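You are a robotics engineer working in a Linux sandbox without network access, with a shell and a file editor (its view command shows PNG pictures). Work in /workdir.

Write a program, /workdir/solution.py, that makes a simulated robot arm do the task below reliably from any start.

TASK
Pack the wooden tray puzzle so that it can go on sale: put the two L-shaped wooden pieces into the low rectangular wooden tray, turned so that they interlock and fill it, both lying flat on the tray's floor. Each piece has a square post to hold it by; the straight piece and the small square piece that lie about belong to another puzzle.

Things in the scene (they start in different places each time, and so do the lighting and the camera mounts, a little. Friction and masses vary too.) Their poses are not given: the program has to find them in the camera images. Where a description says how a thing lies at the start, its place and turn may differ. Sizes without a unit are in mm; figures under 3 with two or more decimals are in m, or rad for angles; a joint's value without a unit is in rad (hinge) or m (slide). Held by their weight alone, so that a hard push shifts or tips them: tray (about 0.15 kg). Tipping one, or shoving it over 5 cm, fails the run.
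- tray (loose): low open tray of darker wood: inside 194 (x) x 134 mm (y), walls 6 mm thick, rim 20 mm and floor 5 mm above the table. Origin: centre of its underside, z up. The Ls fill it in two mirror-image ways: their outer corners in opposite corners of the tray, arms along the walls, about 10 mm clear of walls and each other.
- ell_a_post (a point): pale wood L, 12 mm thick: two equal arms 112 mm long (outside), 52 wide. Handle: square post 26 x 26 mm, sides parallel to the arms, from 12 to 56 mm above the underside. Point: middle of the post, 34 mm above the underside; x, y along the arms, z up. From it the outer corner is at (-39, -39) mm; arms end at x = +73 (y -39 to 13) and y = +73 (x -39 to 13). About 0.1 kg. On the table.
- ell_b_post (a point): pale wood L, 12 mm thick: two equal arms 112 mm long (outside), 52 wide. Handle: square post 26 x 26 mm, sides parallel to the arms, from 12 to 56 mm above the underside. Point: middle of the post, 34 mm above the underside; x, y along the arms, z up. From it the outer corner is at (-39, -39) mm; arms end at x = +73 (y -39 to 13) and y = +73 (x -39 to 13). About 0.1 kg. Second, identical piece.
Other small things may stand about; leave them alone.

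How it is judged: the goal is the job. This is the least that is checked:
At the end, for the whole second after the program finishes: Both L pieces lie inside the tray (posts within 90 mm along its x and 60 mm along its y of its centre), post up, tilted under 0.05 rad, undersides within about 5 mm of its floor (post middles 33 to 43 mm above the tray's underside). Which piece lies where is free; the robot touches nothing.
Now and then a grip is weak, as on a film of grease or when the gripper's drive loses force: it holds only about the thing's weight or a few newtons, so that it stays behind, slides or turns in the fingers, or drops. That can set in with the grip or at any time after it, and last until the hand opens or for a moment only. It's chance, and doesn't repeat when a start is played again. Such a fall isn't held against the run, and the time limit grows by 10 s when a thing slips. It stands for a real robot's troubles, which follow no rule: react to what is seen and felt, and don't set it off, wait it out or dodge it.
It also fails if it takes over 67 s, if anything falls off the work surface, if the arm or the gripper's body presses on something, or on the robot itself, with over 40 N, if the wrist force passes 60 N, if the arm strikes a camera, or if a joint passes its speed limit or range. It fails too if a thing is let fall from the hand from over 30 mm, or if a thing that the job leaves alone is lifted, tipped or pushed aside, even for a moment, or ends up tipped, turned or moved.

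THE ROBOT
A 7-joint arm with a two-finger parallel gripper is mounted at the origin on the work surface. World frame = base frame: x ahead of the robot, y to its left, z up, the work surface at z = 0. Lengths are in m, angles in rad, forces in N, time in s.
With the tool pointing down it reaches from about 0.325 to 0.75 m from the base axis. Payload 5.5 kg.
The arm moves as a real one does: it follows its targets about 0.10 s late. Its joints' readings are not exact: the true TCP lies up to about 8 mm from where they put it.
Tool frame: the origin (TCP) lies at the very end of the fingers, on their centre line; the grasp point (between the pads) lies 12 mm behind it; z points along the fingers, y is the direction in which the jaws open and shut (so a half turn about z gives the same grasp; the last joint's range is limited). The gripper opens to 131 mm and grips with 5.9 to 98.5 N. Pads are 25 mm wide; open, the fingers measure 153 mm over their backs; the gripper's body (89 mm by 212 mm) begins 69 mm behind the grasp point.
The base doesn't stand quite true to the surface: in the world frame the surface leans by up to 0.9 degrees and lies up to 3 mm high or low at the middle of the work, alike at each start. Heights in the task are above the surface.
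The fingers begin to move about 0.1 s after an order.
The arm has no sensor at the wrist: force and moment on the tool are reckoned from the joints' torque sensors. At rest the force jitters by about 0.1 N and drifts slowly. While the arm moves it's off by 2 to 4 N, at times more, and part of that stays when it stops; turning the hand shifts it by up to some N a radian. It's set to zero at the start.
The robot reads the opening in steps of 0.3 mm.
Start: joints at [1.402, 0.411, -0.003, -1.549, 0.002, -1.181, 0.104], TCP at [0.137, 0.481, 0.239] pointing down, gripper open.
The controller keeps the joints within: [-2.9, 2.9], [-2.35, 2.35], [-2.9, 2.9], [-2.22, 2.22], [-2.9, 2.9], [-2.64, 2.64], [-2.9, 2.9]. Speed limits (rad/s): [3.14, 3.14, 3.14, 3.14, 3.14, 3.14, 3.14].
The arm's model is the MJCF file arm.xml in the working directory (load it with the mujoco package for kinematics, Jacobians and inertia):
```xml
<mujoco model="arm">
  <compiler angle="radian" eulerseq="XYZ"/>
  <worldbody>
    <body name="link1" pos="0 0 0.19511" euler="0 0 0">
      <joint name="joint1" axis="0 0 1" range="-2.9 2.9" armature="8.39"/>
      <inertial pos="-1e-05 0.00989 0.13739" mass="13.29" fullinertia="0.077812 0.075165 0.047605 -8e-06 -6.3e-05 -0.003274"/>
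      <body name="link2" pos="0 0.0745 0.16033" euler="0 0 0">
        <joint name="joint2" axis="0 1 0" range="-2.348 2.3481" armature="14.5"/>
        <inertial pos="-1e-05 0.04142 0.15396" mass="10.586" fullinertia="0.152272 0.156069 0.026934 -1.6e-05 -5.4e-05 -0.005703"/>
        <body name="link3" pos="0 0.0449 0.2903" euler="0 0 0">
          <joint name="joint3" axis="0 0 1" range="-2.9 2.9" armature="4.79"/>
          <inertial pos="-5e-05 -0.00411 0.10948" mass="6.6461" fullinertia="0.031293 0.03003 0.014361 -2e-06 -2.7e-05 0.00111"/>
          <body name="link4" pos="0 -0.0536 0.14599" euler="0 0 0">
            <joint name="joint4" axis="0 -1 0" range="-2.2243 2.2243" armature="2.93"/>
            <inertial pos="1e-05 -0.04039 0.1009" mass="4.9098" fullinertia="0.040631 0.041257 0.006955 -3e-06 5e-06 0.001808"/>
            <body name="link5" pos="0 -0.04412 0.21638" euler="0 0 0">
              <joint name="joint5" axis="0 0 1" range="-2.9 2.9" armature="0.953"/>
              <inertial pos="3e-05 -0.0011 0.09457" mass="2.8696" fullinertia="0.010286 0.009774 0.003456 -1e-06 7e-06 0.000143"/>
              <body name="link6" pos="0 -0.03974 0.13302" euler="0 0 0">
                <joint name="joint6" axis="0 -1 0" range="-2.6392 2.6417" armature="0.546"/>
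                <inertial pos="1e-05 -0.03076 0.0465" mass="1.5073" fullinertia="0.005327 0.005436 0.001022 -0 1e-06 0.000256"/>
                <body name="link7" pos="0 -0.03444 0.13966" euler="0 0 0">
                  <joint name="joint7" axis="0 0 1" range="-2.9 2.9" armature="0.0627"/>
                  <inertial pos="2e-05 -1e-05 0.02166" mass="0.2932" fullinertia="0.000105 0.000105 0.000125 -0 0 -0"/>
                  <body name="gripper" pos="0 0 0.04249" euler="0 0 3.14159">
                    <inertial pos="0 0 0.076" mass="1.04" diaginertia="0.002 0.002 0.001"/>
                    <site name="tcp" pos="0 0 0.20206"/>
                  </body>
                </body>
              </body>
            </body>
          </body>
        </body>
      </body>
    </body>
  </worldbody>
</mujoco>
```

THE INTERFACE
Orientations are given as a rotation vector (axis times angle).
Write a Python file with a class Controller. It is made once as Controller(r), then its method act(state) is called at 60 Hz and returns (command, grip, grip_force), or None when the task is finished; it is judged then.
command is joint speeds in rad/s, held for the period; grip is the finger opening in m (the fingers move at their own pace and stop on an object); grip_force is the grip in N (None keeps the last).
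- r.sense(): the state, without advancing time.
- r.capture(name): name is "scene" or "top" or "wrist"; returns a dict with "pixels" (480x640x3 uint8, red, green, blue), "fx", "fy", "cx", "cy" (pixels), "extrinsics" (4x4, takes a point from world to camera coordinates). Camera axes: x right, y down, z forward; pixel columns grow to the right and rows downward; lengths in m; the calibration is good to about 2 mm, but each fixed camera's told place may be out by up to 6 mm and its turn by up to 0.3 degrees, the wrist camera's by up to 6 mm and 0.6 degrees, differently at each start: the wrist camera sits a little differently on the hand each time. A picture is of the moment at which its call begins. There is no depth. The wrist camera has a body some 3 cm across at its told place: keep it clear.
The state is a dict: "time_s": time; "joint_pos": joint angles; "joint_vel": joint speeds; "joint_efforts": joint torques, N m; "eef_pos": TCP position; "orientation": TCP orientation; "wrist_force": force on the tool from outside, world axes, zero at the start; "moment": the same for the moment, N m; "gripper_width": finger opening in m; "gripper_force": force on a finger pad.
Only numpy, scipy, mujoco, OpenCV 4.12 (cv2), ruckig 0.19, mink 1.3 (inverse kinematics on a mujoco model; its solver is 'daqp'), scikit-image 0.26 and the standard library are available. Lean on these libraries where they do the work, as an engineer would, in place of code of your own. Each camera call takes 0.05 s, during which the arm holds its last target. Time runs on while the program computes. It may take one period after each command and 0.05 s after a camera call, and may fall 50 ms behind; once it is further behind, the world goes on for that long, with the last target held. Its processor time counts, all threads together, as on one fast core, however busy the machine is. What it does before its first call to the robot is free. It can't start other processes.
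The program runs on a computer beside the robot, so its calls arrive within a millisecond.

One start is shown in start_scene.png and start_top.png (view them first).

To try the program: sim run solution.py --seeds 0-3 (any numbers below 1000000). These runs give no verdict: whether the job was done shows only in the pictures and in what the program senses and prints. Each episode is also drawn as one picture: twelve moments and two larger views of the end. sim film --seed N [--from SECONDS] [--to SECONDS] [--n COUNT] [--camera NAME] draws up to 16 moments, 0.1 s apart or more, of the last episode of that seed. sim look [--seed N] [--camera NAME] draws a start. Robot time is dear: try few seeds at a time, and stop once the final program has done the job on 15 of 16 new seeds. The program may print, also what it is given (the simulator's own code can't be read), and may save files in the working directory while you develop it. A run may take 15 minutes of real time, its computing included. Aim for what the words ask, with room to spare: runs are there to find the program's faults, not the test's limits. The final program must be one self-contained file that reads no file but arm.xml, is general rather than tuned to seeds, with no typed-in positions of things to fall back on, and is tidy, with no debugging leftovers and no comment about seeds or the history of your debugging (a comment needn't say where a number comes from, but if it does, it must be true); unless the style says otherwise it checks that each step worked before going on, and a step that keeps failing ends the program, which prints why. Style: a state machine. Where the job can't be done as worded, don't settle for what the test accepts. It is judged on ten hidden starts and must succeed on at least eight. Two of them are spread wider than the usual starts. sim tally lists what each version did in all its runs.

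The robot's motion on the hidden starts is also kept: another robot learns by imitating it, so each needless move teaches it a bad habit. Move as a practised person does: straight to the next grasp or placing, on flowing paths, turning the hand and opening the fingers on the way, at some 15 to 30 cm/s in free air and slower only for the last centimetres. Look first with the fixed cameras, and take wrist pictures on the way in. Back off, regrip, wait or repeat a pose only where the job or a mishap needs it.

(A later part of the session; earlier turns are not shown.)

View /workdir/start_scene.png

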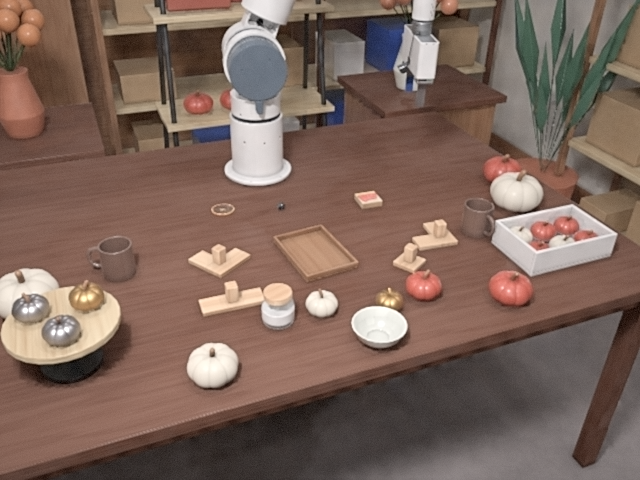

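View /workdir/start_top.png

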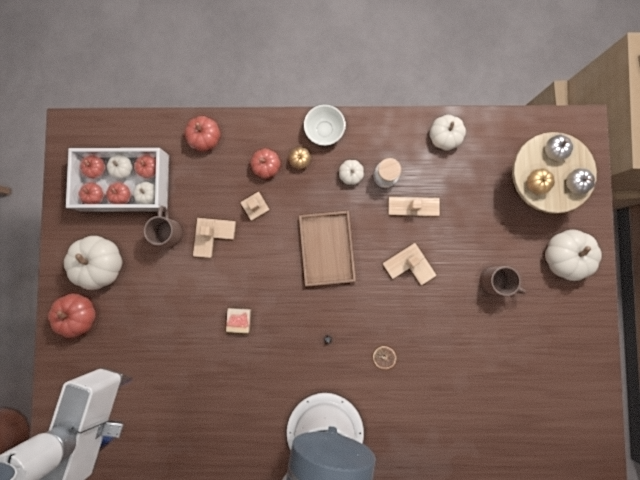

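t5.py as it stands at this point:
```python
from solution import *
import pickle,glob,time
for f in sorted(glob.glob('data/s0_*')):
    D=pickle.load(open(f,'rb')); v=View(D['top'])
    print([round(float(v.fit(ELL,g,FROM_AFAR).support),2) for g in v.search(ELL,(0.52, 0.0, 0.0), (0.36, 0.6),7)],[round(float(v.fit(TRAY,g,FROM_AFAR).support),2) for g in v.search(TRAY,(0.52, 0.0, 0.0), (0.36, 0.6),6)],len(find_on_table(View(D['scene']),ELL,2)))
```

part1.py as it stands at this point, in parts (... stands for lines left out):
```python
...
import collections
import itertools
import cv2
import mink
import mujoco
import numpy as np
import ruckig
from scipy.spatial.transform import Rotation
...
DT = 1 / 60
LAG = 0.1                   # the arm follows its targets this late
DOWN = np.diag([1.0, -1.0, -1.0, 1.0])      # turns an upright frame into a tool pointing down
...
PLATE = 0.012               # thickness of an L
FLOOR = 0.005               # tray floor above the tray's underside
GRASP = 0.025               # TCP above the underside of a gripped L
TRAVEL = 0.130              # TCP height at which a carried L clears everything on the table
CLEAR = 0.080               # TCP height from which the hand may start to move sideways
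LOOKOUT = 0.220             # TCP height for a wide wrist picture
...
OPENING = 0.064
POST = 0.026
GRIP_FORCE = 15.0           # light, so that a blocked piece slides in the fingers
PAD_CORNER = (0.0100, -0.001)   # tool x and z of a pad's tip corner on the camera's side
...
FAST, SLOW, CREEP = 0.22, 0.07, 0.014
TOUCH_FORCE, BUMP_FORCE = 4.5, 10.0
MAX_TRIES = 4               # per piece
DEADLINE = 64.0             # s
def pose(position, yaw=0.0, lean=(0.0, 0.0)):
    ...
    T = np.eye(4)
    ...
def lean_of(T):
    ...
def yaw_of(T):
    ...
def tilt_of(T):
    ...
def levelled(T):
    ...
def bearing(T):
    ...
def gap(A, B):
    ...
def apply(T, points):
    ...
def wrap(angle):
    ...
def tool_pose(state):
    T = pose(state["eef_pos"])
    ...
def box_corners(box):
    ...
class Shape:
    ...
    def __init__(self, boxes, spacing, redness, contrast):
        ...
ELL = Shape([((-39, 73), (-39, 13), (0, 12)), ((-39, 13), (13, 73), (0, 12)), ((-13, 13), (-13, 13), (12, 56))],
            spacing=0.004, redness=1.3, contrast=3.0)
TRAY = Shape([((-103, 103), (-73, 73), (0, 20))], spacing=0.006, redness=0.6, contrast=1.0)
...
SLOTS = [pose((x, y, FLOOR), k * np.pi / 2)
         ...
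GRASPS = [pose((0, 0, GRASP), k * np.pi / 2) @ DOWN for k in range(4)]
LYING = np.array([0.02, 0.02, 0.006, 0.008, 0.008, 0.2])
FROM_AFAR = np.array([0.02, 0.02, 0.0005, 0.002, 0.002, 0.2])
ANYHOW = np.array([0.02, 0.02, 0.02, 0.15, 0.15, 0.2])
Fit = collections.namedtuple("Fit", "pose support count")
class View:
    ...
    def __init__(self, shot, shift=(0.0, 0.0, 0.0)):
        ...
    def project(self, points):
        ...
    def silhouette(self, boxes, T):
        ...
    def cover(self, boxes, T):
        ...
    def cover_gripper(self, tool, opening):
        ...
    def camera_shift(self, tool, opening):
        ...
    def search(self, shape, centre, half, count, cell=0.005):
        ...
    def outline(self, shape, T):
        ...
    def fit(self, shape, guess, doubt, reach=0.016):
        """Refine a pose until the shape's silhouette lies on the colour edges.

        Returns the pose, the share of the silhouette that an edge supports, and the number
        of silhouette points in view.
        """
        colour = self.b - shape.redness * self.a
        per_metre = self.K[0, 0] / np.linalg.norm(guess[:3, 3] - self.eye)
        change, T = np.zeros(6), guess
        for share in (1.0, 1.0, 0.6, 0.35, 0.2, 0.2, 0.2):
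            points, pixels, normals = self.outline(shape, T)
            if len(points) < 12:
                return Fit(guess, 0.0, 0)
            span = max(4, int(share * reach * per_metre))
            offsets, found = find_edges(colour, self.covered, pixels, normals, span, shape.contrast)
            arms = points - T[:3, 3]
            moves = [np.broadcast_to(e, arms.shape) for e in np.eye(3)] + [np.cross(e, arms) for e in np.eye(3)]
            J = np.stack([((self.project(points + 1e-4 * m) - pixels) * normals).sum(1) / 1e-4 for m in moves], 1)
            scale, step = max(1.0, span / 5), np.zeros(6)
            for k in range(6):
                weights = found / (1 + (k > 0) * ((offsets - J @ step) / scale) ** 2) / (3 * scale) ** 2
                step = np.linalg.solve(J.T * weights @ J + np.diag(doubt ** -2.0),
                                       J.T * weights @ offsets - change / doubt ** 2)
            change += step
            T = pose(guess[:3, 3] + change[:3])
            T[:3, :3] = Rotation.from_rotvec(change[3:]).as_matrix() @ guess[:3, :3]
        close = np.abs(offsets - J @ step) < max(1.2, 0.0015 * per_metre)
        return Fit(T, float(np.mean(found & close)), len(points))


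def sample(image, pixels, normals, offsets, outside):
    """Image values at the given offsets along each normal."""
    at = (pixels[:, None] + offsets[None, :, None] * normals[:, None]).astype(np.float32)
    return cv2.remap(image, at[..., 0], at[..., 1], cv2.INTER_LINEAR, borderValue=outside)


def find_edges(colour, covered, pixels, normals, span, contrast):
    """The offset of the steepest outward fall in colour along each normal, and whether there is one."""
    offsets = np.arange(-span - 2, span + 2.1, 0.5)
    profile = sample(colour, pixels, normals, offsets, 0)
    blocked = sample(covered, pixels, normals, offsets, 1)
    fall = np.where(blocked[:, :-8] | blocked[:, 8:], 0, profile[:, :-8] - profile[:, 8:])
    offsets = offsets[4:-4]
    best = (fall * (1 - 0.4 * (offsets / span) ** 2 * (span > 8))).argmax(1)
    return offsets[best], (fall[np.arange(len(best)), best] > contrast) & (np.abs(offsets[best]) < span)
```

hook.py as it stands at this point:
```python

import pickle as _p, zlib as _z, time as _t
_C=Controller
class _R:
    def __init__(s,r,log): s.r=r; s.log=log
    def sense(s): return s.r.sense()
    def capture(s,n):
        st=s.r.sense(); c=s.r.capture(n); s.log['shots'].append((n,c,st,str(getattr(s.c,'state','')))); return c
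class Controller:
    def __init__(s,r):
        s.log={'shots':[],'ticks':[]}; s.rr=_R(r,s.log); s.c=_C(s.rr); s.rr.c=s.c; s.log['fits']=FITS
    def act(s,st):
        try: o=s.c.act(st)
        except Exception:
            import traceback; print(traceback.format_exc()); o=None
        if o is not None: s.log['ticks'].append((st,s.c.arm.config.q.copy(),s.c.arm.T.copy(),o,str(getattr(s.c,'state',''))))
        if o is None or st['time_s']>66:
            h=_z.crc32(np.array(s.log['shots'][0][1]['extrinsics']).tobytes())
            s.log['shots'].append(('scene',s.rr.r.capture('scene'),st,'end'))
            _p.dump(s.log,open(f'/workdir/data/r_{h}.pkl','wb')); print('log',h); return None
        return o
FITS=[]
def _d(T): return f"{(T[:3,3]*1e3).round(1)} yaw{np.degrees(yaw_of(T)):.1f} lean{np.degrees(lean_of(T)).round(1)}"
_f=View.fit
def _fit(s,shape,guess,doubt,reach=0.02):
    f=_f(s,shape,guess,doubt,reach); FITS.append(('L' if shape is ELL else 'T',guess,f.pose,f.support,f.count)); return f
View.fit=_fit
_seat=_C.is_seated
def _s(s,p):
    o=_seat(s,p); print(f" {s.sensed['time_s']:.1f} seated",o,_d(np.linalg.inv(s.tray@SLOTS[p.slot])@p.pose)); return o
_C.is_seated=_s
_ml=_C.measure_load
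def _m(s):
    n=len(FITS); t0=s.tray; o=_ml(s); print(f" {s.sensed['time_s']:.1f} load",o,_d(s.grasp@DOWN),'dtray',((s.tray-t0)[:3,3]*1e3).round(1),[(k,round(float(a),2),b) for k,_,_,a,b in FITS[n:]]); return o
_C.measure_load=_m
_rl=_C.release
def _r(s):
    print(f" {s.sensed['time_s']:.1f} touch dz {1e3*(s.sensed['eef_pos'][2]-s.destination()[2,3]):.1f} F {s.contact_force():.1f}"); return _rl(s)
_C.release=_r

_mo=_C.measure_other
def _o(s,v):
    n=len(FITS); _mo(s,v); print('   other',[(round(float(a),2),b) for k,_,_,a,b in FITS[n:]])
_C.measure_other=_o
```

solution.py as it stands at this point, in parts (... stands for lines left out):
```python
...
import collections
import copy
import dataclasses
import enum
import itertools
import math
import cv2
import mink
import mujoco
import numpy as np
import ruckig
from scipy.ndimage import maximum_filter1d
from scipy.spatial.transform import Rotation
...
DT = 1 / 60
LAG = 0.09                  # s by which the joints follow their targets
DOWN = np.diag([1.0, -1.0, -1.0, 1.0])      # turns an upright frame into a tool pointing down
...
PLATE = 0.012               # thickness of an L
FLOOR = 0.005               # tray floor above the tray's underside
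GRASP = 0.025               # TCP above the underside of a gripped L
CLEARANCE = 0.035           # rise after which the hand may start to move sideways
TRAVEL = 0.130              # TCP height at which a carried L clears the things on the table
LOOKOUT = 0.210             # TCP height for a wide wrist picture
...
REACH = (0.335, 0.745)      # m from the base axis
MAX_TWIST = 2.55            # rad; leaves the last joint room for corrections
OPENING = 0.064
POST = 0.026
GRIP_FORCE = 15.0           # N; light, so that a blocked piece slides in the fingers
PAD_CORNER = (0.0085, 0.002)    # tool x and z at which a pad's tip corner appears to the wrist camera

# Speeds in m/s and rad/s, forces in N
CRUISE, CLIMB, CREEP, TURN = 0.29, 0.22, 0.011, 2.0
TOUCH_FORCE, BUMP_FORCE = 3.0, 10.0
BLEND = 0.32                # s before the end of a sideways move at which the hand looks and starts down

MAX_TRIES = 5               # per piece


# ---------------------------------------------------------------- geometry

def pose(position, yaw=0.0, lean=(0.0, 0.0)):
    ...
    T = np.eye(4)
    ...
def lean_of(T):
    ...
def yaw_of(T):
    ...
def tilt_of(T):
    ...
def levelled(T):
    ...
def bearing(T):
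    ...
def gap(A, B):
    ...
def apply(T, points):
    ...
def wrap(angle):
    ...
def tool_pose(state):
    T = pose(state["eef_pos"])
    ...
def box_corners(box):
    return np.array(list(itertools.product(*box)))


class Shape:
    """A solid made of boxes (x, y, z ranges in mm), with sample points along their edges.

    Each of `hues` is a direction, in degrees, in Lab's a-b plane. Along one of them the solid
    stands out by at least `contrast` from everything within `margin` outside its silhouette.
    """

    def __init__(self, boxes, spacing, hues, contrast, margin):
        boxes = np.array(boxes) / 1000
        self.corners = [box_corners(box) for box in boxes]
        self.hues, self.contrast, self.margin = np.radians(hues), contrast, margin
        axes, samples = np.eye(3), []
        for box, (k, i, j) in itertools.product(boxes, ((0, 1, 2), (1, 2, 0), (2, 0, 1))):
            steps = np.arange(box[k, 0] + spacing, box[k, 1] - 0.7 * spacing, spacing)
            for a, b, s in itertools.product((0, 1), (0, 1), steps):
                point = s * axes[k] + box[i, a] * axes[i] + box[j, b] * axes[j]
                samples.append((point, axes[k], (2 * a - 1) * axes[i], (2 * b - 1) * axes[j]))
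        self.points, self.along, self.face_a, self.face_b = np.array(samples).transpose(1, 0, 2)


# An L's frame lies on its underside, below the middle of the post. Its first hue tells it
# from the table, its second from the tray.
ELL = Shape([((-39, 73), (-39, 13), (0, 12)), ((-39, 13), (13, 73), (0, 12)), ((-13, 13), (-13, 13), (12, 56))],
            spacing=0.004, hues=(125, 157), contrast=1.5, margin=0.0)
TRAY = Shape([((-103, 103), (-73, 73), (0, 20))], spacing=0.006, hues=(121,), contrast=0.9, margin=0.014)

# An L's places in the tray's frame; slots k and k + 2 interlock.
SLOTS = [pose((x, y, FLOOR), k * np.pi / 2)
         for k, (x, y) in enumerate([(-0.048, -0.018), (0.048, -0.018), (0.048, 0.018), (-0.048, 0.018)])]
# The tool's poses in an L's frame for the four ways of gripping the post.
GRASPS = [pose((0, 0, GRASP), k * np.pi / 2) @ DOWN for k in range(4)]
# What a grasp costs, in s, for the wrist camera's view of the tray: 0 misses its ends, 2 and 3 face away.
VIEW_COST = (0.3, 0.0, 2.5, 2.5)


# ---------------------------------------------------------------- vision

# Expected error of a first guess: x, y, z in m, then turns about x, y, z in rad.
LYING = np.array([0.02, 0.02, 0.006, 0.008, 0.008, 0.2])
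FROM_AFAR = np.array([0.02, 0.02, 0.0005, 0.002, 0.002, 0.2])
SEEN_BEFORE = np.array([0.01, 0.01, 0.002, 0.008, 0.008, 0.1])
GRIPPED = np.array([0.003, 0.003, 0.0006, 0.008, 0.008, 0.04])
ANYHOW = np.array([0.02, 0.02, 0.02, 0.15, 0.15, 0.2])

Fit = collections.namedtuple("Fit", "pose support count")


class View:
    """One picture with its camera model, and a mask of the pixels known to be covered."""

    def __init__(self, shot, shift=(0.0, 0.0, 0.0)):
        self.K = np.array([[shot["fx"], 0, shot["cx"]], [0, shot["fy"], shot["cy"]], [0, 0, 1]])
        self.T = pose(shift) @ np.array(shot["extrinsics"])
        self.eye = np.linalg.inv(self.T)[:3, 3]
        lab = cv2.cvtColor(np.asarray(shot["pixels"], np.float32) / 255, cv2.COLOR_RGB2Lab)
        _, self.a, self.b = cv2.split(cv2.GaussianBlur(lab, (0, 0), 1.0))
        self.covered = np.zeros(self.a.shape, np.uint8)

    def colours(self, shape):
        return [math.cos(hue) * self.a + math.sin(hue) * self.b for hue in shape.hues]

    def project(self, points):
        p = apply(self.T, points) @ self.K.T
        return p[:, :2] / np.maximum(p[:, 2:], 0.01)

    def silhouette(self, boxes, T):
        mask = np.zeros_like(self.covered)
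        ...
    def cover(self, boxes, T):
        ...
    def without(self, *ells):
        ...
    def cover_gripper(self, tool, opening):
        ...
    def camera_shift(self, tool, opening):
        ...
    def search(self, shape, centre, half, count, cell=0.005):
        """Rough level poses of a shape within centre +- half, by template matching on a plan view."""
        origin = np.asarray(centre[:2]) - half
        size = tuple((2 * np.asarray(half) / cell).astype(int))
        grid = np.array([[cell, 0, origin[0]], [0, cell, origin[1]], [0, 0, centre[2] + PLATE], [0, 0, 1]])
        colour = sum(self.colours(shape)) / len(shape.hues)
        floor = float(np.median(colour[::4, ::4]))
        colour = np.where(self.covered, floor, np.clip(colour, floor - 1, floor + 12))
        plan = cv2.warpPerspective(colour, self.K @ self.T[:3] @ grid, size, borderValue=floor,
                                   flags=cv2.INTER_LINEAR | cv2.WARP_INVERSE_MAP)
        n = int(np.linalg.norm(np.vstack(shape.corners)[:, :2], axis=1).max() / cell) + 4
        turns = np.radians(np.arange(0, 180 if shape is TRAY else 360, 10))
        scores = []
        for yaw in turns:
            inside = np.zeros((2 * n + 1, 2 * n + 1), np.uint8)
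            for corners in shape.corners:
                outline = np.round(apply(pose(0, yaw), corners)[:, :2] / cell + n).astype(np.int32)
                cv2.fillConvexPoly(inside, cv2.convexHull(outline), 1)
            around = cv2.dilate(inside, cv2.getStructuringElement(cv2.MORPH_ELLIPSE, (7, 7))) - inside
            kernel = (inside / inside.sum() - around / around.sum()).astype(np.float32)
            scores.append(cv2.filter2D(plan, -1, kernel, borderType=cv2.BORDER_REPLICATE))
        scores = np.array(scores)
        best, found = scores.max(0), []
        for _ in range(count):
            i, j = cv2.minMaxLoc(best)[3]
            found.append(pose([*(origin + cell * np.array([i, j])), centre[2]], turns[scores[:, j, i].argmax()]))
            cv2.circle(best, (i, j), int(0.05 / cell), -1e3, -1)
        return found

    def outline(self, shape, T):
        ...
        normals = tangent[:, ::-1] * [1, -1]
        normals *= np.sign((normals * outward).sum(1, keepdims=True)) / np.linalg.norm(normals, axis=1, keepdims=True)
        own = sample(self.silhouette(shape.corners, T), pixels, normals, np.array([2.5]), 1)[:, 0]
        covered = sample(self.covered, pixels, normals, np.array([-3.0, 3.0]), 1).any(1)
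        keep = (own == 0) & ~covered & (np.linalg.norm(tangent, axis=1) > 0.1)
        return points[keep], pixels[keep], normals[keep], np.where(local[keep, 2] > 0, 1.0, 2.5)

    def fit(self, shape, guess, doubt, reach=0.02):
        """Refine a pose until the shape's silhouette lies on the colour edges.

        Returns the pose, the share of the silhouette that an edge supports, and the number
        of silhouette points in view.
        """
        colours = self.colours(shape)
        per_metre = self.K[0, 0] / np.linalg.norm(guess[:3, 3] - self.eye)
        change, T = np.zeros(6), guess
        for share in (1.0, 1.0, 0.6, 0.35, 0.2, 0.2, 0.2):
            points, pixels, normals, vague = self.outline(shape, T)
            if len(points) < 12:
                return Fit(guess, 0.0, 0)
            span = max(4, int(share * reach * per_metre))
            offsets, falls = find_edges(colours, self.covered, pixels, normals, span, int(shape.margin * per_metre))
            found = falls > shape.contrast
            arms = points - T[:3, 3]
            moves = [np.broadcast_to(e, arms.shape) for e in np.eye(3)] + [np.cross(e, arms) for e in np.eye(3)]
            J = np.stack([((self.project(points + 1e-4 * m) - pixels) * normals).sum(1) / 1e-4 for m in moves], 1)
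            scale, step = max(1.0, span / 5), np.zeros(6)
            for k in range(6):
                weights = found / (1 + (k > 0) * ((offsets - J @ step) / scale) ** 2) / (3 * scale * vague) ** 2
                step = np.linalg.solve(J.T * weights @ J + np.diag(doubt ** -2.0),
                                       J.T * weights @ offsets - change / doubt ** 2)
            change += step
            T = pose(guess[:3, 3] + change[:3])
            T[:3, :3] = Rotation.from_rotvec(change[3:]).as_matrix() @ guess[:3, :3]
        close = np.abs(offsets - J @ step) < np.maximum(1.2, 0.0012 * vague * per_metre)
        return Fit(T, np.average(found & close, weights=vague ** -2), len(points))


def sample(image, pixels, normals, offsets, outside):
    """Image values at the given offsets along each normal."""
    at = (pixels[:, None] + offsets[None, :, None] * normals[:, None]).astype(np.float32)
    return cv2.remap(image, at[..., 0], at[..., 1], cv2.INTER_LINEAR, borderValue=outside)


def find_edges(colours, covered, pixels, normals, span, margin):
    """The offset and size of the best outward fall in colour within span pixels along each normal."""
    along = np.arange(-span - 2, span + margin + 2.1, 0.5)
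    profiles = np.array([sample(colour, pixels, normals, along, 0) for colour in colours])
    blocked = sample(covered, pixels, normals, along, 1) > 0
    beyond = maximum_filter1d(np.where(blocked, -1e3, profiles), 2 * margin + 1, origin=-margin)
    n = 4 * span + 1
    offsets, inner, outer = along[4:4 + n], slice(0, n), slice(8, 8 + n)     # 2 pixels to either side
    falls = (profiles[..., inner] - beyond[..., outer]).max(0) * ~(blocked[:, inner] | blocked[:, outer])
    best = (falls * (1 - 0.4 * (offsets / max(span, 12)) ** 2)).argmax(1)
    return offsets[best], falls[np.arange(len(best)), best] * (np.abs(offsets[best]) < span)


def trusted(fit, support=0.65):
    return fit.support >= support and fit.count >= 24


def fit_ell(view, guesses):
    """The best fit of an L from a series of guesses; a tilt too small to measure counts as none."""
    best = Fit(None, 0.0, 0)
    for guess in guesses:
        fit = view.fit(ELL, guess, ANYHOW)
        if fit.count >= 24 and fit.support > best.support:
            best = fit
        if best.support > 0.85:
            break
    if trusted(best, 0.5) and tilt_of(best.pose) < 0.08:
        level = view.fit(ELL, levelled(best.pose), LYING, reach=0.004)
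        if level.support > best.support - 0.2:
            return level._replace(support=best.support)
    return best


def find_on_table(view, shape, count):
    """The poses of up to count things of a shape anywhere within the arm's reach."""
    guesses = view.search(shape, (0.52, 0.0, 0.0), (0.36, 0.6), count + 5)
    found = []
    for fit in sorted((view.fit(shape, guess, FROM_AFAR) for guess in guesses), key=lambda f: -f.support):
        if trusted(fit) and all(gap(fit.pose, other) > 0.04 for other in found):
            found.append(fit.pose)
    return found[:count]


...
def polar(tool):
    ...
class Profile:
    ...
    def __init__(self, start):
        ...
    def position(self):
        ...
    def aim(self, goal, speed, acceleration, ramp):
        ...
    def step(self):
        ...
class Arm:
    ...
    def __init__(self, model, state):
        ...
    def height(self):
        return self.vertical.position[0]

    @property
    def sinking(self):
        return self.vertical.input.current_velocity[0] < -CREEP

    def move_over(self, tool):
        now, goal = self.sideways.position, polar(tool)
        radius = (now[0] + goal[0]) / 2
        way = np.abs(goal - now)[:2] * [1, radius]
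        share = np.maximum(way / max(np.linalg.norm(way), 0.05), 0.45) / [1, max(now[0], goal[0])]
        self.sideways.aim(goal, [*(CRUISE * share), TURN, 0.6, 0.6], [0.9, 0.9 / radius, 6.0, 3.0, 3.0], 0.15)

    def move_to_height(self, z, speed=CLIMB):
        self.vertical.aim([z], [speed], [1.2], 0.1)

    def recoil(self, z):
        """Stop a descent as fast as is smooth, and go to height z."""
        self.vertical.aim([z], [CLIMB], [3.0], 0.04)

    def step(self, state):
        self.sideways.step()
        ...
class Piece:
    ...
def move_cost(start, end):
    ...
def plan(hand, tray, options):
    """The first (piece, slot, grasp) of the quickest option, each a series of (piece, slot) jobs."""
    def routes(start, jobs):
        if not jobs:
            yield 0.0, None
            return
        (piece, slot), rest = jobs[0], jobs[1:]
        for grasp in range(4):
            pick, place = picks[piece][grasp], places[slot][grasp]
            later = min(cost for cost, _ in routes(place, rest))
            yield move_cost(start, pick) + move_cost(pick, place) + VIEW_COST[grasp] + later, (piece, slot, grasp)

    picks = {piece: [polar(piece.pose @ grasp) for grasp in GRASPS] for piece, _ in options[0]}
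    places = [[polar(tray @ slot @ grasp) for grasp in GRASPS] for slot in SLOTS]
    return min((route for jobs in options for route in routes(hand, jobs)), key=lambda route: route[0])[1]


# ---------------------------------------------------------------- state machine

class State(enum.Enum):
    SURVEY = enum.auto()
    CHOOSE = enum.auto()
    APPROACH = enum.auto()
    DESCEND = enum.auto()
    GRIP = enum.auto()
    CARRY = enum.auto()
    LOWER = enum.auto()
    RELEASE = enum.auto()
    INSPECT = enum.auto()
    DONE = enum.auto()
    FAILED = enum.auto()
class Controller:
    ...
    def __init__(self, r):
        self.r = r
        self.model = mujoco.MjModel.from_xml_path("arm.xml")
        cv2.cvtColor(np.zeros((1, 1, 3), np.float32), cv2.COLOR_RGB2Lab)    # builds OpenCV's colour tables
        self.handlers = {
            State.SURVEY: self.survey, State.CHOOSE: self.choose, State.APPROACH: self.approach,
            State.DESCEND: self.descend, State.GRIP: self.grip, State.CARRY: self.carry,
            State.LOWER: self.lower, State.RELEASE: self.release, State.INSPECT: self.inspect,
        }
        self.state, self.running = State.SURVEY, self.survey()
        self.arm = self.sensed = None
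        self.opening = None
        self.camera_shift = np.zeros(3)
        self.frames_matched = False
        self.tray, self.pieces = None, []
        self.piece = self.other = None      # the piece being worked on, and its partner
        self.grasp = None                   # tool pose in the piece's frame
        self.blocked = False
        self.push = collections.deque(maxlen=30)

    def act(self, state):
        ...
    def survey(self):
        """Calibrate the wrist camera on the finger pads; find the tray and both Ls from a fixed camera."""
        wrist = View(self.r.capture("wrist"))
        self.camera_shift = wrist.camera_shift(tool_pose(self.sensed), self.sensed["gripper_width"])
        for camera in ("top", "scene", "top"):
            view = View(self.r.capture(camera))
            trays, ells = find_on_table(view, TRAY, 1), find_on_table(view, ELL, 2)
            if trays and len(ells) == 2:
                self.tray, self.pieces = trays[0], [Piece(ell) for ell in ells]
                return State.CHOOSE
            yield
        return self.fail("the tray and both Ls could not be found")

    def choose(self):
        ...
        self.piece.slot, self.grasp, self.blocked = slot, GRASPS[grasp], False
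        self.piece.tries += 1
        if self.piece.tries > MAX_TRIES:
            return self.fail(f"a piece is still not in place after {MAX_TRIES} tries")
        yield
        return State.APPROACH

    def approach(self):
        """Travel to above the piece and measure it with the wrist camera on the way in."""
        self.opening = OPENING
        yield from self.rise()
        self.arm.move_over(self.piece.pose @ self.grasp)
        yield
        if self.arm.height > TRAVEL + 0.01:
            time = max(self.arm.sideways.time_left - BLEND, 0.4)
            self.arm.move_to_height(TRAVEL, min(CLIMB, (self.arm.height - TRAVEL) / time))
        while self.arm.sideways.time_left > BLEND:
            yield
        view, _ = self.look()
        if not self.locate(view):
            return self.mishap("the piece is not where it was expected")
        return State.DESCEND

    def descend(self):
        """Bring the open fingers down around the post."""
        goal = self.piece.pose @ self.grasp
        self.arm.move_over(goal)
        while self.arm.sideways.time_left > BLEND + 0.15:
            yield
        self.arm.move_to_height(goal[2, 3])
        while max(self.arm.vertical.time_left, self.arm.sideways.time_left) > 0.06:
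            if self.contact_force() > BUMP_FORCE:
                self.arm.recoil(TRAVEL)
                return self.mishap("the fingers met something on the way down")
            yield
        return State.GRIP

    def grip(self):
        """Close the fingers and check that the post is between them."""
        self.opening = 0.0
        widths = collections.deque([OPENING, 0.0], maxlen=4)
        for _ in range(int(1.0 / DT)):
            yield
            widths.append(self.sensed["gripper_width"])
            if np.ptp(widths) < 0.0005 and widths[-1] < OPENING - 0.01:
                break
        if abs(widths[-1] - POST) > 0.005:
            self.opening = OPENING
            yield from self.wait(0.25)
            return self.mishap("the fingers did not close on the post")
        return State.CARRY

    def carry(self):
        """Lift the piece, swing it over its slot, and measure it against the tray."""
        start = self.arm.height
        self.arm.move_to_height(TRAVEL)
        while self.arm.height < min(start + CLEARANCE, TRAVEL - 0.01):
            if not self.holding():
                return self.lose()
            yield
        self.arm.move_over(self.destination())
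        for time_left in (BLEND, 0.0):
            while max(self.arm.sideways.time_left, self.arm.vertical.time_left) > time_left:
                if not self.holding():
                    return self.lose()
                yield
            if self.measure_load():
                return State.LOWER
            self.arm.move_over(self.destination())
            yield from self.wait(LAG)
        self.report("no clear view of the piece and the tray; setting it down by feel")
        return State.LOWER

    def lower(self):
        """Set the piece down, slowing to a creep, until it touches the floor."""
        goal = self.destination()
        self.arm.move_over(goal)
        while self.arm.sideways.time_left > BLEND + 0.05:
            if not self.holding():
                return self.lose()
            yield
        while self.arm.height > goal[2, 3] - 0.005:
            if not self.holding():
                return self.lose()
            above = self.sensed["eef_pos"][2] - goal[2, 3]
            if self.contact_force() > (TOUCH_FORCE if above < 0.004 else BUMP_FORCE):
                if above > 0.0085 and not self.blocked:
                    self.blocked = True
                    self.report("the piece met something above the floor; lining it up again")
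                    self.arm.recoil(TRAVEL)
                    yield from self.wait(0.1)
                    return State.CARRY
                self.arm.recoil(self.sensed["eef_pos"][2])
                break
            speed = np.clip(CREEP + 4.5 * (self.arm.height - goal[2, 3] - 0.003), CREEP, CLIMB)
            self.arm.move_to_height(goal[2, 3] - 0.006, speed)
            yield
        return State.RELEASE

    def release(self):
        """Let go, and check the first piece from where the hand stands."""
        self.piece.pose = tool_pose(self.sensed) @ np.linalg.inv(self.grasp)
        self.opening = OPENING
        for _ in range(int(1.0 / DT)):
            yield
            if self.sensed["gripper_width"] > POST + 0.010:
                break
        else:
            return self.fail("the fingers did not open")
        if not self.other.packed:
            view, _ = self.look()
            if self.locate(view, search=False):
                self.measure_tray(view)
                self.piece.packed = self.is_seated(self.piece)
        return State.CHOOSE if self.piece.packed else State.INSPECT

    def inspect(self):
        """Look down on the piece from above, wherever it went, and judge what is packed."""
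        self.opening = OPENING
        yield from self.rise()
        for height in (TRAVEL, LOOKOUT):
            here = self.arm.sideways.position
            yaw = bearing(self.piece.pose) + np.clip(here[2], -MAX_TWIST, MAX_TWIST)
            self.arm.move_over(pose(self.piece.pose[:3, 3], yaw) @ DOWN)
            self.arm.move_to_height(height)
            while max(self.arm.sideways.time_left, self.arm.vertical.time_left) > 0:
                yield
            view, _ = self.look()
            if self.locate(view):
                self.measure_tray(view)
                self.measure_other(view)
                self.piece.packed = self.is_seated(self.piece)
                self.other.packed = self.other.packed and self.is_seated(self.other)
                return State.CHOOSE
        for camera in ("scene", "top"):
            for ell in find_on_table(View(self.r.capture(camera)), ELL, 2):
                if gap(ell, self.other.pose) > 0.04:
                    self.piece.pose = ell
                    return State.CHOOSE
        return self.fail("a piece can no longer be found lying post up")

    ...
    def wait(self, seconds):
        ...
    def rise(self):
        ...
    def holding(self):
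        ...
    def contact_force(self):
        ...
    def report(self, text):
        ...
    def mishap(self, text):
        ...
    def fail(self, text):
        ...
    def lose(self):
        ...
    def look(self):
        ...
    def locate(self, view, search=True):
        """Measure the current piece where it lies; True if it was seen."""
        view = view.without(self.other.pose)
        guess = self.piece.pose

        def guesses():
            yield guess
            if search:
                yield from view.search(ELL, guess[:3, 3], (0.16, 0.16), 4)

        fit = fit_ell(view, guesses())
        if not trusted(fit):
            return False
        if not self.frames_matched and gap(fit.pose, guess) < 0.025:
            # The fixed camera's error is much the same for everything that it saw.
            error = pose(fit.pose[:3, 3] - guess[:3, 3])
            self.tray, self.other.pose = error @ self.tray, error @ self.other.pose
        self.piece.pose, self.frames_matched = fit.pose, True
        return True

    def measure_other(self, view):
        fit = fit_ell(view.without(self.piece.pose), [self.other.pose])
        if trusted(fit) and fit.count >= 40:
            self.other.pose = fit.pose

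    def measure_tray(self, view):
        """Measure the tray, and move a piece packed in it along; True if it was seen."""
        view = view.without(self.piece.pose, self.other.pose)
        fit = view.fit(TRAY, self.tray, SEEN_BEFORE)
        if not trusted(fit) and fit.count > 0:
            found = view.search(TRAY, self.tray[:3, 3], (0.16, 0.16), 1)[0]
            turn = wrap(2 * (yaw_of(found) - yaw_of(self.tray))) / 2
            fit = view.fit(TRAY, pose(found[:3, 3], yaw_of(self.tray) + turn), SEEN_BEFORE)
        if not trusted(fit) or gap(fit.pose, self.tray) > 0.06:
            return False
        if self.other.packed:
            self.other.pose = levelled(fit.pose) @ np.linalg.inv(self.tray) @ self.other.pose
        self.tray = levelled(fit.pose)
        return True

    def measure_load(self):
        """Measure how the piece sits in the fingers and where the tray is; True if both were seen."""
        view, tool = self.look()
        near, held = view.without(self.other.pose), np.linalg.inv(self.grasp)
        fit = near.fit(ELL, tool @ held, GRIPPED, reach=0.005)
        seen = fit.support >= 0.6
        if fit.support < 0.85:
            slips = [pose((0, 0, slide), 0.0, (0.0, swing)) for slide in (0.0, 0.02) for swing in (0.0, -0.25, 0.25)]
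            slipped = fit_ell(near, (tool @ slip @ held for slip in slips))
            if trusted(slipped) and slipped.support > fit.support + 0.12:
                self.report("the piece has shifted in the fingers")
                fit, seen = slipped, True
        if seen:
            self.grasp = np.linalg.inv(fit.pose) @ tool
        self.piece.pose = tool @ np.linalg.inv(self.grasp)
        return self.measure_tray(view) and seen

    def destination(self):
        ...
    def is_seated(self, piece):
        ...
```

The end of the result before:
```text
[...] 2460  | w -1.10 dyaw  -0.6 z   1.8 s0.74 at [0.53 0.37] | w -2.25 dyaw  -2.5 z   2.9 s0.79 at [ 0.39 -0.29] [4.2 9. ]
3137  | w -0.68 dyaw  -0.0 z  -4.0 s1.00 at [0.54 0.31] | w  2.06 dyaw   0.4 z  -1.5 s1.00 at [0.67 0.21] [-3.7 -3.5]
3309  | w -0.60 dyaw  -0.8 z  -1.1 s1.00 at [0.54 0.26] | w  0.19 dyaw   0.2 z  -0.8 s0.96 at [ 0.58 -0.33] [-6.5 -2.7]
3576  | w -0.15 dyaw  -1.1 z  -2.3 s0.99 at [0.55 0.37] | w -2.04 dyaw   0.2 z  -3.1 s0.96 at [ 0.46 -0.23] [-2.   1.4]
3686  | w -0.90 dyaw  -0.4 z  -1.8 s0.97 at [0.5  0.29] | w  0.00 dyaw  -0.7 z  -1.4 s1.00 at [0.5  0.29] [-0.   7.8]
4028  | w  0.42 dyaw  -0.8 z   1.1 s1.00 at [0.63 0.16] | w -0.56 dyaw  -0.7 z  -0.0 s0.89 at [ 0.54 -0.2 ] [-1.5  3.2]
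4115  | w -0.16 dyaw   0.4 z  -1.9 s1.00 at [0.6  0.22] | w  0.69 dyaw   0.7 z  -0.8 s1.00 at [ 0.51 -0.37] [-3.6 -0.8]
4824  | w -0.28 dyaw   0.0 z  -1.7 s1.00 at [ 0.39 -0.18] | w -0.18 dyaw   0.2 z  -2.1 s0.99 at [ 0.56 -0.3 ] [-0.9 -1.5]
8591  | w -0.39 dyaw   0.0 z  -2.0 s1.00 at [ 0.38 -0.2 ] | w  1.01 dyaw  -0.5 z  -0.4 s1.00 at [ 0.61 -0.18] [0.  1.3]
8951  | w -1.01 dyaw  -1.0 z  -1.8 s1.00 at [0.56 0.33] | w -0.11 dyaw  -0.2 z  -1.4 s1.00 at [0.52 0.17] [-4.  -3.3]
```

```bash
cd /workdir; python - <<'E'
s=open('solution.py').read()
def rep(a,b):
    global s
    assert s.count(a)==1,(s.count(a),a)
    s=s.replace(a,b)
def between(a,b,new):
    global s
    i=s.index(a); j=s.index(b,i); s=s[:i]+new+s[j:]
rep('''    Each of `hues` is a direction, in degrees, in Lab's a-b plane. Along one of them the solid
    stands out by at least `contrast` from everything within `margin` outside its silhouette.
''','''    `hue` is a direction, in degrees, in Lab's a-b plane. Along it the solid stands out by at
    least `contrast` from everything within `margin` outside its silhouette.
''')
rep("spacing, hues, contrast","spacing, hue, contrast")
rep("self.hues, self.contrast, self.margin = np.radians(hues)","self.hue, self.contrast, self.margin = math.radians(hue)")
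between("# An L's frame lies","TRAY = Shape",'''# An L's frame lies on its underside, below the middle of the post. From close by its hue has to
# tell it from the tray; from afar, from the white and red things on the table.
ELL_BOXES = [((-39, 73), (-39, 13), (0, 12)), ((-39, 13), (13, 73), (0, 12)), ((-13, 13), (-13, 13), (12, 56))]
ELL = Shape(ELL_BOXES, spacing=0.004, hue=153, contrast=1.1, margin=0.0)
DISTANT_ELL = Shape(ELL_BOXES, spacing=0.004, hue=130, contrast=1.5, margin=0.0)
''')
rep("hues=(121,)","hue=121")
between("    def colours(","    def project",'''    def colour(self, shape):
        return math.cos(shape.hue) * self.a + math.sin(shape.hue) * self.b

''')
rep("sum(self.colours(shape)) / len(shape.hues)","self.colour(shape)")
rep("colours = self.colours(shape)","colour = self.colour(shape)")
rep("find_edges(colours, self.covered","find_edges(colour, self.covered")
rep("def find_edges(colours,","def find_edges(colour,")
rep("profiles = np.array([sample(colour, pixels, normals, along, 0) for colour in colours])","profile = sample(colour, pixels, normals, along, 0)")
rep("-1e3, profiles)","-1e3, profile)")
rep("(profiles[..., inner] - beyond[..., outer]).max(0)","(profile[:, inner] - beyond[:, outer])")
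between("LYING = np","Fit = coll",'''FROM_AFAR = np.array([0.02, 0.02, 0.0005, 0.002, 0.002, 0.2])
LYING = np.array([0.01, 0.01, 0.004, 0.008, 0.008, 0.1])
ANYHOW = np.array([0.02, 0.02, 0.015, 0.15, 0.15, 0.2])
# The same in the tool's axes. Between the pads a piece can only slide in x and z and swing about y.
GRIPPED = np.array([0.003, 0.003, 0.0006, 0.015, 0.008, 0.04])
SLIPPED = np.array([0.008, 0.002, 0.015, 0.015, 0.2, 0.03])

''')
s=s.replace("SEEN_BEFORE","LYING")
rep("doubt, reach=0.02):","doubt, reach=0.02, axes=np.eye(3)):")
rep('''        Returns the pose, the share''','''        `doubt` is the guess's expected error along and about `axes`; edges are sought within
        `reach`. Returns the pose, the share''')
rep(''' of the silhouette that an edge supports, and the number
        of silhouette points in view.''',''' of the silhouette that an edge supports, and
        the number of silhouette points in view.''')
rep("for e in np.eye(3)] + [np.cross(e, arms) for e in np.eye(3)]","for e in axes.T] + [np.cross(e, arms) for e in axes.T]")
rep("guess[:3, 3] + change[:3]","guess[:3, 3] + axes @ change[:3]")
rep("from_rotvec(change[3:])","from_rotvec(axes @ change[3:])")
between("def fit_ell","def find_on_table",'''def fit_ell(view, guesses, doubt=ANYHOW, axes=np.eye(3)):
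    """The trusted fit of an L with the most support from a series of guesses, or None."""
    best = None
    for guess in guesses:
        for reach in (0.008, 0.02):
            fit = view.fit(ELL, guess, doubt, reach, axes)
            if trusted(fit) and (best is None or fit.support * fit.count > best.support * best.count):
                best = fit
                if fit.support > 0.9 and fit.count >= 50:
                    return best
    return best


def flattened(view, fit):
    """An L's pose, refitted as lying flat unless it is clearly tilted."""
    if tilt_of(fit.pose) < 0.09:
        flat = view.fit(ELL, levelled(fit.pose), LYING, reach=0.004)
        if flat.support > fit.support - 0.15:
            return levelled(flat.pose)
    return fit.pose


''')
rep("find_on_table(view, ELL, 2)","find_on_table(view, DISTANT_ELL, 2)")
rep("(camera)), ELL, 2)","(camera)), DISTANT_ELL, 2)")
rep("support=0.65):\n    return fit.support >= support and","):\n    return fit.support >= 0.7 and")
rep("def trusted(fit, ):","def trusted(fit):")
rep("BLEND = 0.32                # s before the end of a sideways move at which the hand looks and starts down",
"""FUNNEL = 6.0                # height kept above a goal per distance still to go sideways
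STEADY = 0.1                # s before the end of a sideways move at which a picture is sharp""")
rep("CRUISE, CLIMB, CREEP, TURN = 0.29, 0.22, 0.011, 2.0","CRUISE, CLIMB, GLIDE, CREEP, TURN = 0.29, 0.22, 0.10, 0.011, 2.0")
rep('''    def move_over(self, tool):''','''    @property
    def astray(self):
        """About how far, in m, the edge of a held piece still has to go sideways."""
        here = self.sideways.position
        left = self.sideways.input.target_position - here
        return np.hypot(left[0], left[1] * here[0]) + 0.06 * np.hypot(left[1] + left[2], np.linalg.norm(left[3:]))

    def move_over(self, tool):''')
rep('''    def recoil(''','''    def sink(self, z, speed):
        """Descend towards z, but only as far as the sideways move has come in."""
        self.move_to_height(min(TRAVEL, z + FUNNEL * max(0.0, self.astray - 0.002)), speed)

    def recoil(''')
between("    def approach(","    def grip(",'''    def approach(self):
        """Travel to above the piece and measure it with the wrist camera on the way in."""
        self.opening = OPENING
        yield from self.rise()
        goal = self.piece.pose @ self.grasp
        self.arm.move_over(goal)
        yield
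        glide = np.clip((self.arm.height - TRAVEL) / max(self.arm.sideways.time_left - 0.3, 0.3), 0.03, CLIMB)
        while self.arm.sideways.time_left > STEADY or self.arm.height > TRAVEL + 0.02:
            if self.arm.height > TRAVEL + 0.01:
                self.arm.sink(goal[2, 3], glide)
            else:
                self.arm.sink(goal[2, 3], CLIMB if self.arm.rising else GLIDE)
            yield
        view, _ = self.look()
        if not self.locate(view):
            return self.mishap("the piece is not where it was expected")
        return State.DESCEND

    def descend(self):
        """Bring the open fingers down around the post."""
        goal = self.piece.pose @ self.grasp
        self.arm.move_over(goal)
        while self.arm.height > goal[2, 3] + 0.003:
            if self.contact_force() > BUMP_FORCE:
                self.arm.recoil(TRAVEL)
                return self.mishap("the fingers met something on the way down")
            self.arm.sink(goal[2, 3], CLIMB)
            yield
        self.arm.move_to_height(goal[2, 3])
        return State.GRIP

''')
between("    def carry(","    def release(",'''    def carry(self):
        """Lift the piece, swing it over its slot, and measure it against the tray on the way in."""
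        for _ in self.rise():
            if not self.holding():
                return self.lose()
            yield
        goal = self.destination()
        self.arm.move_over(goal)
        while self.arm.sideways.time_left > STEADY or self.arm.height < TRAVEL - 0.03:
            if not self.holding():
                return self.lose()
            if self.arm.rising:
                self.arm.move_to_height(TRAVEL)
            else:
                self.arm.sink(max(goal[2, 3], TRAVEL - 0.025) if self.arm.astray < 0.004 else goal[2, 3], GLIDE)
            yield
        return State.LOWER if self.measure_load() else State.HOVER

    def hover(self):
        """Stop above the slot for a second look."""
        self.report("no clear view of the piece and the tray; looking again")
        self.arm.move_over(self.destination())
        self.arm.move_to_height(TRAVEL + 0.02)
        while self.arm.moving:
            if not self.holding():
                return self.lose()
            yield
        if not self.measure_load():
            self.report("still no clear view; setting the piece down by feel")
        return State.LOWER

    def lower(self):
        """Set the piece down, slowing to a creep, until it touches the floor."""
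        goal = self.destination()
        self.arm.move_over(goal)
        while self.arm.height > goal[2, 3] - 0.005:
            if not self.holding():
                return self.lose()
            above = self.sensed["eef_pos"][2] - goal[2, 3]
            if self.contact_force() > (TOUCH_FORCE if above < 0.004 else BUMP_FORCE):
                if above > 0.0085 and not self.blocked:
                    self.blocked = True
                    self.report("the piece met something above the floor; lining it up again")
                    self.arm.recoil(TRAVEL)
                    return State.CARRY
                self.arm.recoil(self.sensed["eef_pos"][2])
                break
            speed = np.clip(CREEP + 4.5 * (self.arm.height - goal[2, 3] - 0.003), CREEP, CLIMB)
            self.arm.sink(goal[2, 3] - 0.006, speed)
            yield
        return State.RELEASE

''')
rep("self.arm.sink(max(goal[2, 3], TRAVEL - 0.025) if self.arm.astray < 0.004 else goal[2, 3], GLIDE)","self.arm.sink(goal[2, 3], GLIDE)")
rep("while self.arm.sideways.time_left > STEADY or self.arm.height < TRAVEL - 0.03:","while self.arm.sideways.time_left > STEADY or self.arm.rising:")
rep('''            if self.arm.rising:
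                self.arm.move_to_height(TRAVEL)
            else:
                self.arm.sink(goal[2, 3], GLIDE)
''','''            if not self.arm.rising:
                self.arm.sink(goal[2, 3], GLIDE)
''')
rep('''        glide = np.clip((self.arm.height - TRAVEL) / max(self.arm.sideways.time_left - 0.3, 0.3), 0.03, CLIMB)
        while self.arm.sideways.time_left > STEADY or self.arm.height > TRAVEL + 0.02:
            if self.arm.height > TRAVEL + 0.01:
                self.arm.sink(goal[2, 3], glide)
            else:
                self.arm.sink(goal[2, 3], CLIMB if self.arm.rising else GLIDE)
''','''        slope = np.clip((self.arm.height - TRAVEL) / max(self.arm.sideways.time_left - 0.3, 0.3), 0.03, CLIMB)
        while self.arm.sideways.time_left > STEADY or self.arm.rising:
            if not self.arm.rising:
                self.arm.sink(goal[2, 3], slope if self.arm.height > TRAVEL + 0.005 else GLIDE)
''')
rep('''    @property
    def astray''','''    @property
    def rising(self):
        return self.vertical.input.target_position[0] > self.height + 0.01

    @property
    def moving(self):
        return max(self.sideways.time_left, self.vertical.time_left) > 0

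    @property
    def astray''')
rep("while max(self.arm.sideways.time_left, self.arm.vertical.time_left) > 0:","while self.arm.moving:")
rep("    LOWER = enum","    HOVER = enum.auto()\n    LOWER = enum")
rep("State.LOWER: self.lower, State.RELEASE: self.release, State.INSPECT: self.inspect,","State.HOVER: self.hover, State.LOWER: self.lower, State.RELEASE: self.release,\n            State.INSPECT: self.inspect,")
between("        fit = fit_ell(view, guesses())","    def measure_tray",'''        fit = fit_ell(view, guesses())
        if fit is None:
            return False
        self.piece.pose = flattened(view, fit)
        if not self.frames_matched and gap(self.piece.pose, guess) < 0.025:
            # The fixed camera's error is much the same for everything that it saw.
            error = pose(self.piece.pose[:3, 3] - guess[:3, 3])
            self.tray, self.other.pose = error @ self.tray, error @ self.other.pose
        self.frames_matched = True
        return True

    def measure_other(self, view):
        view = view.without(self.piece.pose)
        fit = fit_ell(view, [self.other.pose])
        if fit is not None and fit.count >= 50:
            self.other.pose = flattened(view, fit)

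''')
rep("if not trusted(fit) and fit.count > 0:","if not trusted(fit) and fit.count >= 40:")
between("        fit = near.fit(ELL, tool @ held","        self.piece.pose = tool @ np",'''        fit = near.fit(ELL, tool @ held, GRIPPED, 0.005, tool[:3, :3])
        seen = fit.support >= 0.6
        if fit.support < 0.8:
            slips = [pose((0, 0, slide), 0.0, (0.0, swing)) for slide in (0.0, 0.02) for swing in (0.0, -0.25, 0.25)]
            slipped = fit_ell(near, (tool @ slip @ held for slip in slips), SLIPPED, tool[:3, :3])
            if slipped is not None and slipped.support > max(0.85, fit.support + 0.15):
                self.report("the piece has shifted in the fingers")
                fit, seen = slipped, True
        if seen:
            self.grasp = np.linalg.inv(fit.pose) @ tool
''')
open('solution.py','w').write(s)
h=open('hook.py').read()
h=h.replace("def _fit(s,shape,guess,doubt,reach=0.02):","def _fit(s,shape,guess,doubt,reach=0.02,axes=np.eye(3)):").replace("doubt,reach);","doubt,reach,axes);").replace("'L' if shape is ELL else 'T'","'T' if shape is TRAY else 'L'")
open('hook.py','w').write(h)
E
sed -i 's/ELL/DISTANT_ELL/g' t5.py; python t5.py;  cat solution.py hook.py > dev.py; sim run dev.py --seeds 11,12,15,0 | grep -v drawn
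```

```text
[1.0, 0.98, 0.27, 0.24, 0.49, 0.13, 0.51] [0.99, 0.21, 0.14, 0.18, 0.33, 0.56] 2
[0.99, 1.0, 0.31, 0.14, 0.28, 0.55, 0.28] [0.93, 0.26, 0.34, 0.36, 0.63, 0.12] 2
[1.0, 1.0, 0.19, 0.33, 0.3, 0.53, 0.41] [0.23, 1.0, 0.17, 0.12, 0.02, 0.12] 2
[0.97, 0.93, 0.29, 0.38, 0.58, 0.31, 0.51] [0.99, 0.25, 0.05, 0.08, 0.26, 0.35] 2
[0.88, 0.99, 0.32, 0.15, 0.16, 0.51, 0.32] [0.99, 0.27, 0.15, 0.19, 0.06, 0.2] 2
[0.98, 1.0, 0.13, 0.22, 0.21, 0.26, 0.51] [1.0, 0.24, 0.48, 0.19, 0.45, 0.11] 2
[1.0, 1.0, 0.29, 0.2, 0.28, 0.47, 0.32] [1.0, 0.24, 0.07, 0.36, 0.17, 0.35] 2
[1.0, 1.0, 0.18, 0.19, 0.42, 0.25, 0.23] [1.0, 0.21, 0.36, 0.36, 0.52, 0.46] 2
[0.96, 0.98, 0.23, 0.12, 0.34, 0.22, 0.52] [1.0, 0.26, 0.26, 0.37, 0.46, 0.0] 2
[0.99, 0.97, 0.33, 0.26, 0.27, 0.4, 0.49] [1.0, 0.46, 0.27, 0.46, 0.24, 0.01] 2
[0.98, 1.0, 0.19, 0.15, 0.19, 0.14, 0.39] [1.0, 0.18, 0.49, 0.27, 0.15, 0.35] 2
[0.98, 0.97, 0.26, 0.27, 0.22, 0.26, 0.23] [1.0, 0.27, 0.58, 0.65, 0.43, 0.12] 2
seed 11: ran (15.18 s, 0.15 s of it while the program computed)
  peaks (forces smoothed over 0.04 s; joint_speed as a share of its limit): {'wrist_N': 28.72, 'joint_speed': 0.39}
  printed:
     5.5 load True [-1.   0.3 25. ] yaw-0.3 lean[ 0. -0.] dtray [-0.6 -0.8 -3.3] [('L', 0.93, 69), ('T', 1.0, 54)]
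     6.8 touch dz -0.5 F 14.2
     7.0 seated True [-1.2 -0.7 -0.3] yaw-0.8 lean[-0.  0.]
     11.8 load True [-0.2  1.4 25.1] yaw90.9 lean[ 0.  -0.1] dtray [0.1 0.2 0.3] [('L', 0.81, 49), ('T', 1.0, 34)]
     12.8 touch dz 4.0 F 16.3
       other [(1.0, 73), (1.0, 73)]
     13.8 seated True [0.4 6.7 0. ] yaw0.7 lean[-0.  0.]
     13.8 seated True [-0.9  1.4 -0. ] yaw-0.7 lean[-0.  0.]
    Both pieces lie in the tray.
    log 4028576909
seed 12: ran (14.59 s, 0.16 s of it while the program computed)
  peaks (forces smoothed over 0.04 s; joint_speed as a share of its limit): {'wrist_N': 9.72, 'joint_speed': 0.64}
  printed:
     4.7 load True [ 0.6  2.1 25.1] yaw90.5 lean[ 0.  -0.1] dtray [ 0.7  2.8 -0.2] [('L', 1.0, 65), ('T', 1.0, 31)]
     6.1 touch dz 0.6 F 7.9
     6.2 seated True [-1.   1.   0.6] yaw0.1 lean[-0.  0.]
    10.9 s, CARRY: the piece has shifted in the fingers
     10.9 load True [ 0.9 -0.3 27.9] yaw-0.0 lean[-0.1 -3.9] dtray [ 3.2 -1.2  0.6] [('L', 0.76, 50), ('L', 1.0, 51), ('T', 1.0, 65)]
     12.2 touch dz 0.9 F 6.9
       other [(1.0, 107), (1.0, 108)]
     13.2 seated True [ 0.6 -1.2  0.3] yaw-0.0 lean[-0.  0.]
     13.2 seated True [-1.  -1.   0.2] yaw0.3 lean[-0.  0.]
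    Both pieces lie in the tray.
    log 3686792858
seed 15: ran (14.85 s, 0.15 s of it while the program computed)
  peaks (forces smoothed over 0.04 s; joint_speed as a share of its limit): {'wrist_N': 16.15, 'joint_speed': 0.63}
  printed:
     5.6 load True [ 2.9 -0.6 25.3] yaw-0.2 lean[ 0.1 -0.1] dtray [ 0.5  1.6 -2.5] [('L', 1.0, 66), ('T', 1.0, 32)]
     6.8 touch dz 1.1 F 3.2
     7.0 seated True [ 0.1 -0.4 -0.2] yaw0.0 lean[-0.  0.]
     11.5 load True [-0.1 -0.4 25.1] yaw90.3 lean[0.  0.1] dtray [ 7.4  2.1 -0.5] [('L', 0.81, 51), ('T', 1.0, 41)]
     12.5 touch dz 4.5 F 11.4
       other [(1.0, 109), (0.99, 109)]
     13.4 seated True [-3.9 -2.4  1.8] yaw0.6 lean[-0.  0.]
     13.4 seated True [-3.  -0.1 -0.4] yaw0.1 lean[-0.  0.]
    Both pieces lie in the tray.
    log 2460012098
seed 0: ran (15.97 s, 0.14 s of it while the program computed)
  peaks (forces smoothed over 0.04 s; joint_speed as a share of its limit): {'wrist_N': 10.55, 'joint_speed': 0.64}
  printed:
     5.0 load True [ 0.   2.4 25.1] yaw90.1 lean[0.  0.1] dtray [ 0.7  2.  -2.3] [('L', 0.96, 66), ('T', 1.0, 34)]
     6.3 touch dz 0.8 F 4.6
     6.5 seated True [0.6 1.3 0. ] yaw-0.3 lean[-0.  0.]
     12.6 load True [ 1.6 -0.1 25.3] yaw-0.3 lean[-0.1 -0.1] dtray [ 3.2 -1.7  1.5] [('L', 1.0, 60), ('T', 1.0, 65)]
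     13.7 touch dz 3.7 F 3.2
       other [(0.96, 111), (0.96, 112)]
     14.6 seated True [-0.3 -1.3  0.1] yaw-0.3 lean[-0.  0.]
     14.6 seated True [ 0.6 -1.2 -0.4] yaw-0.1 lean[-0.  0.]
    Both pieces lie in the tray.
    log 4115360414
4 run
```

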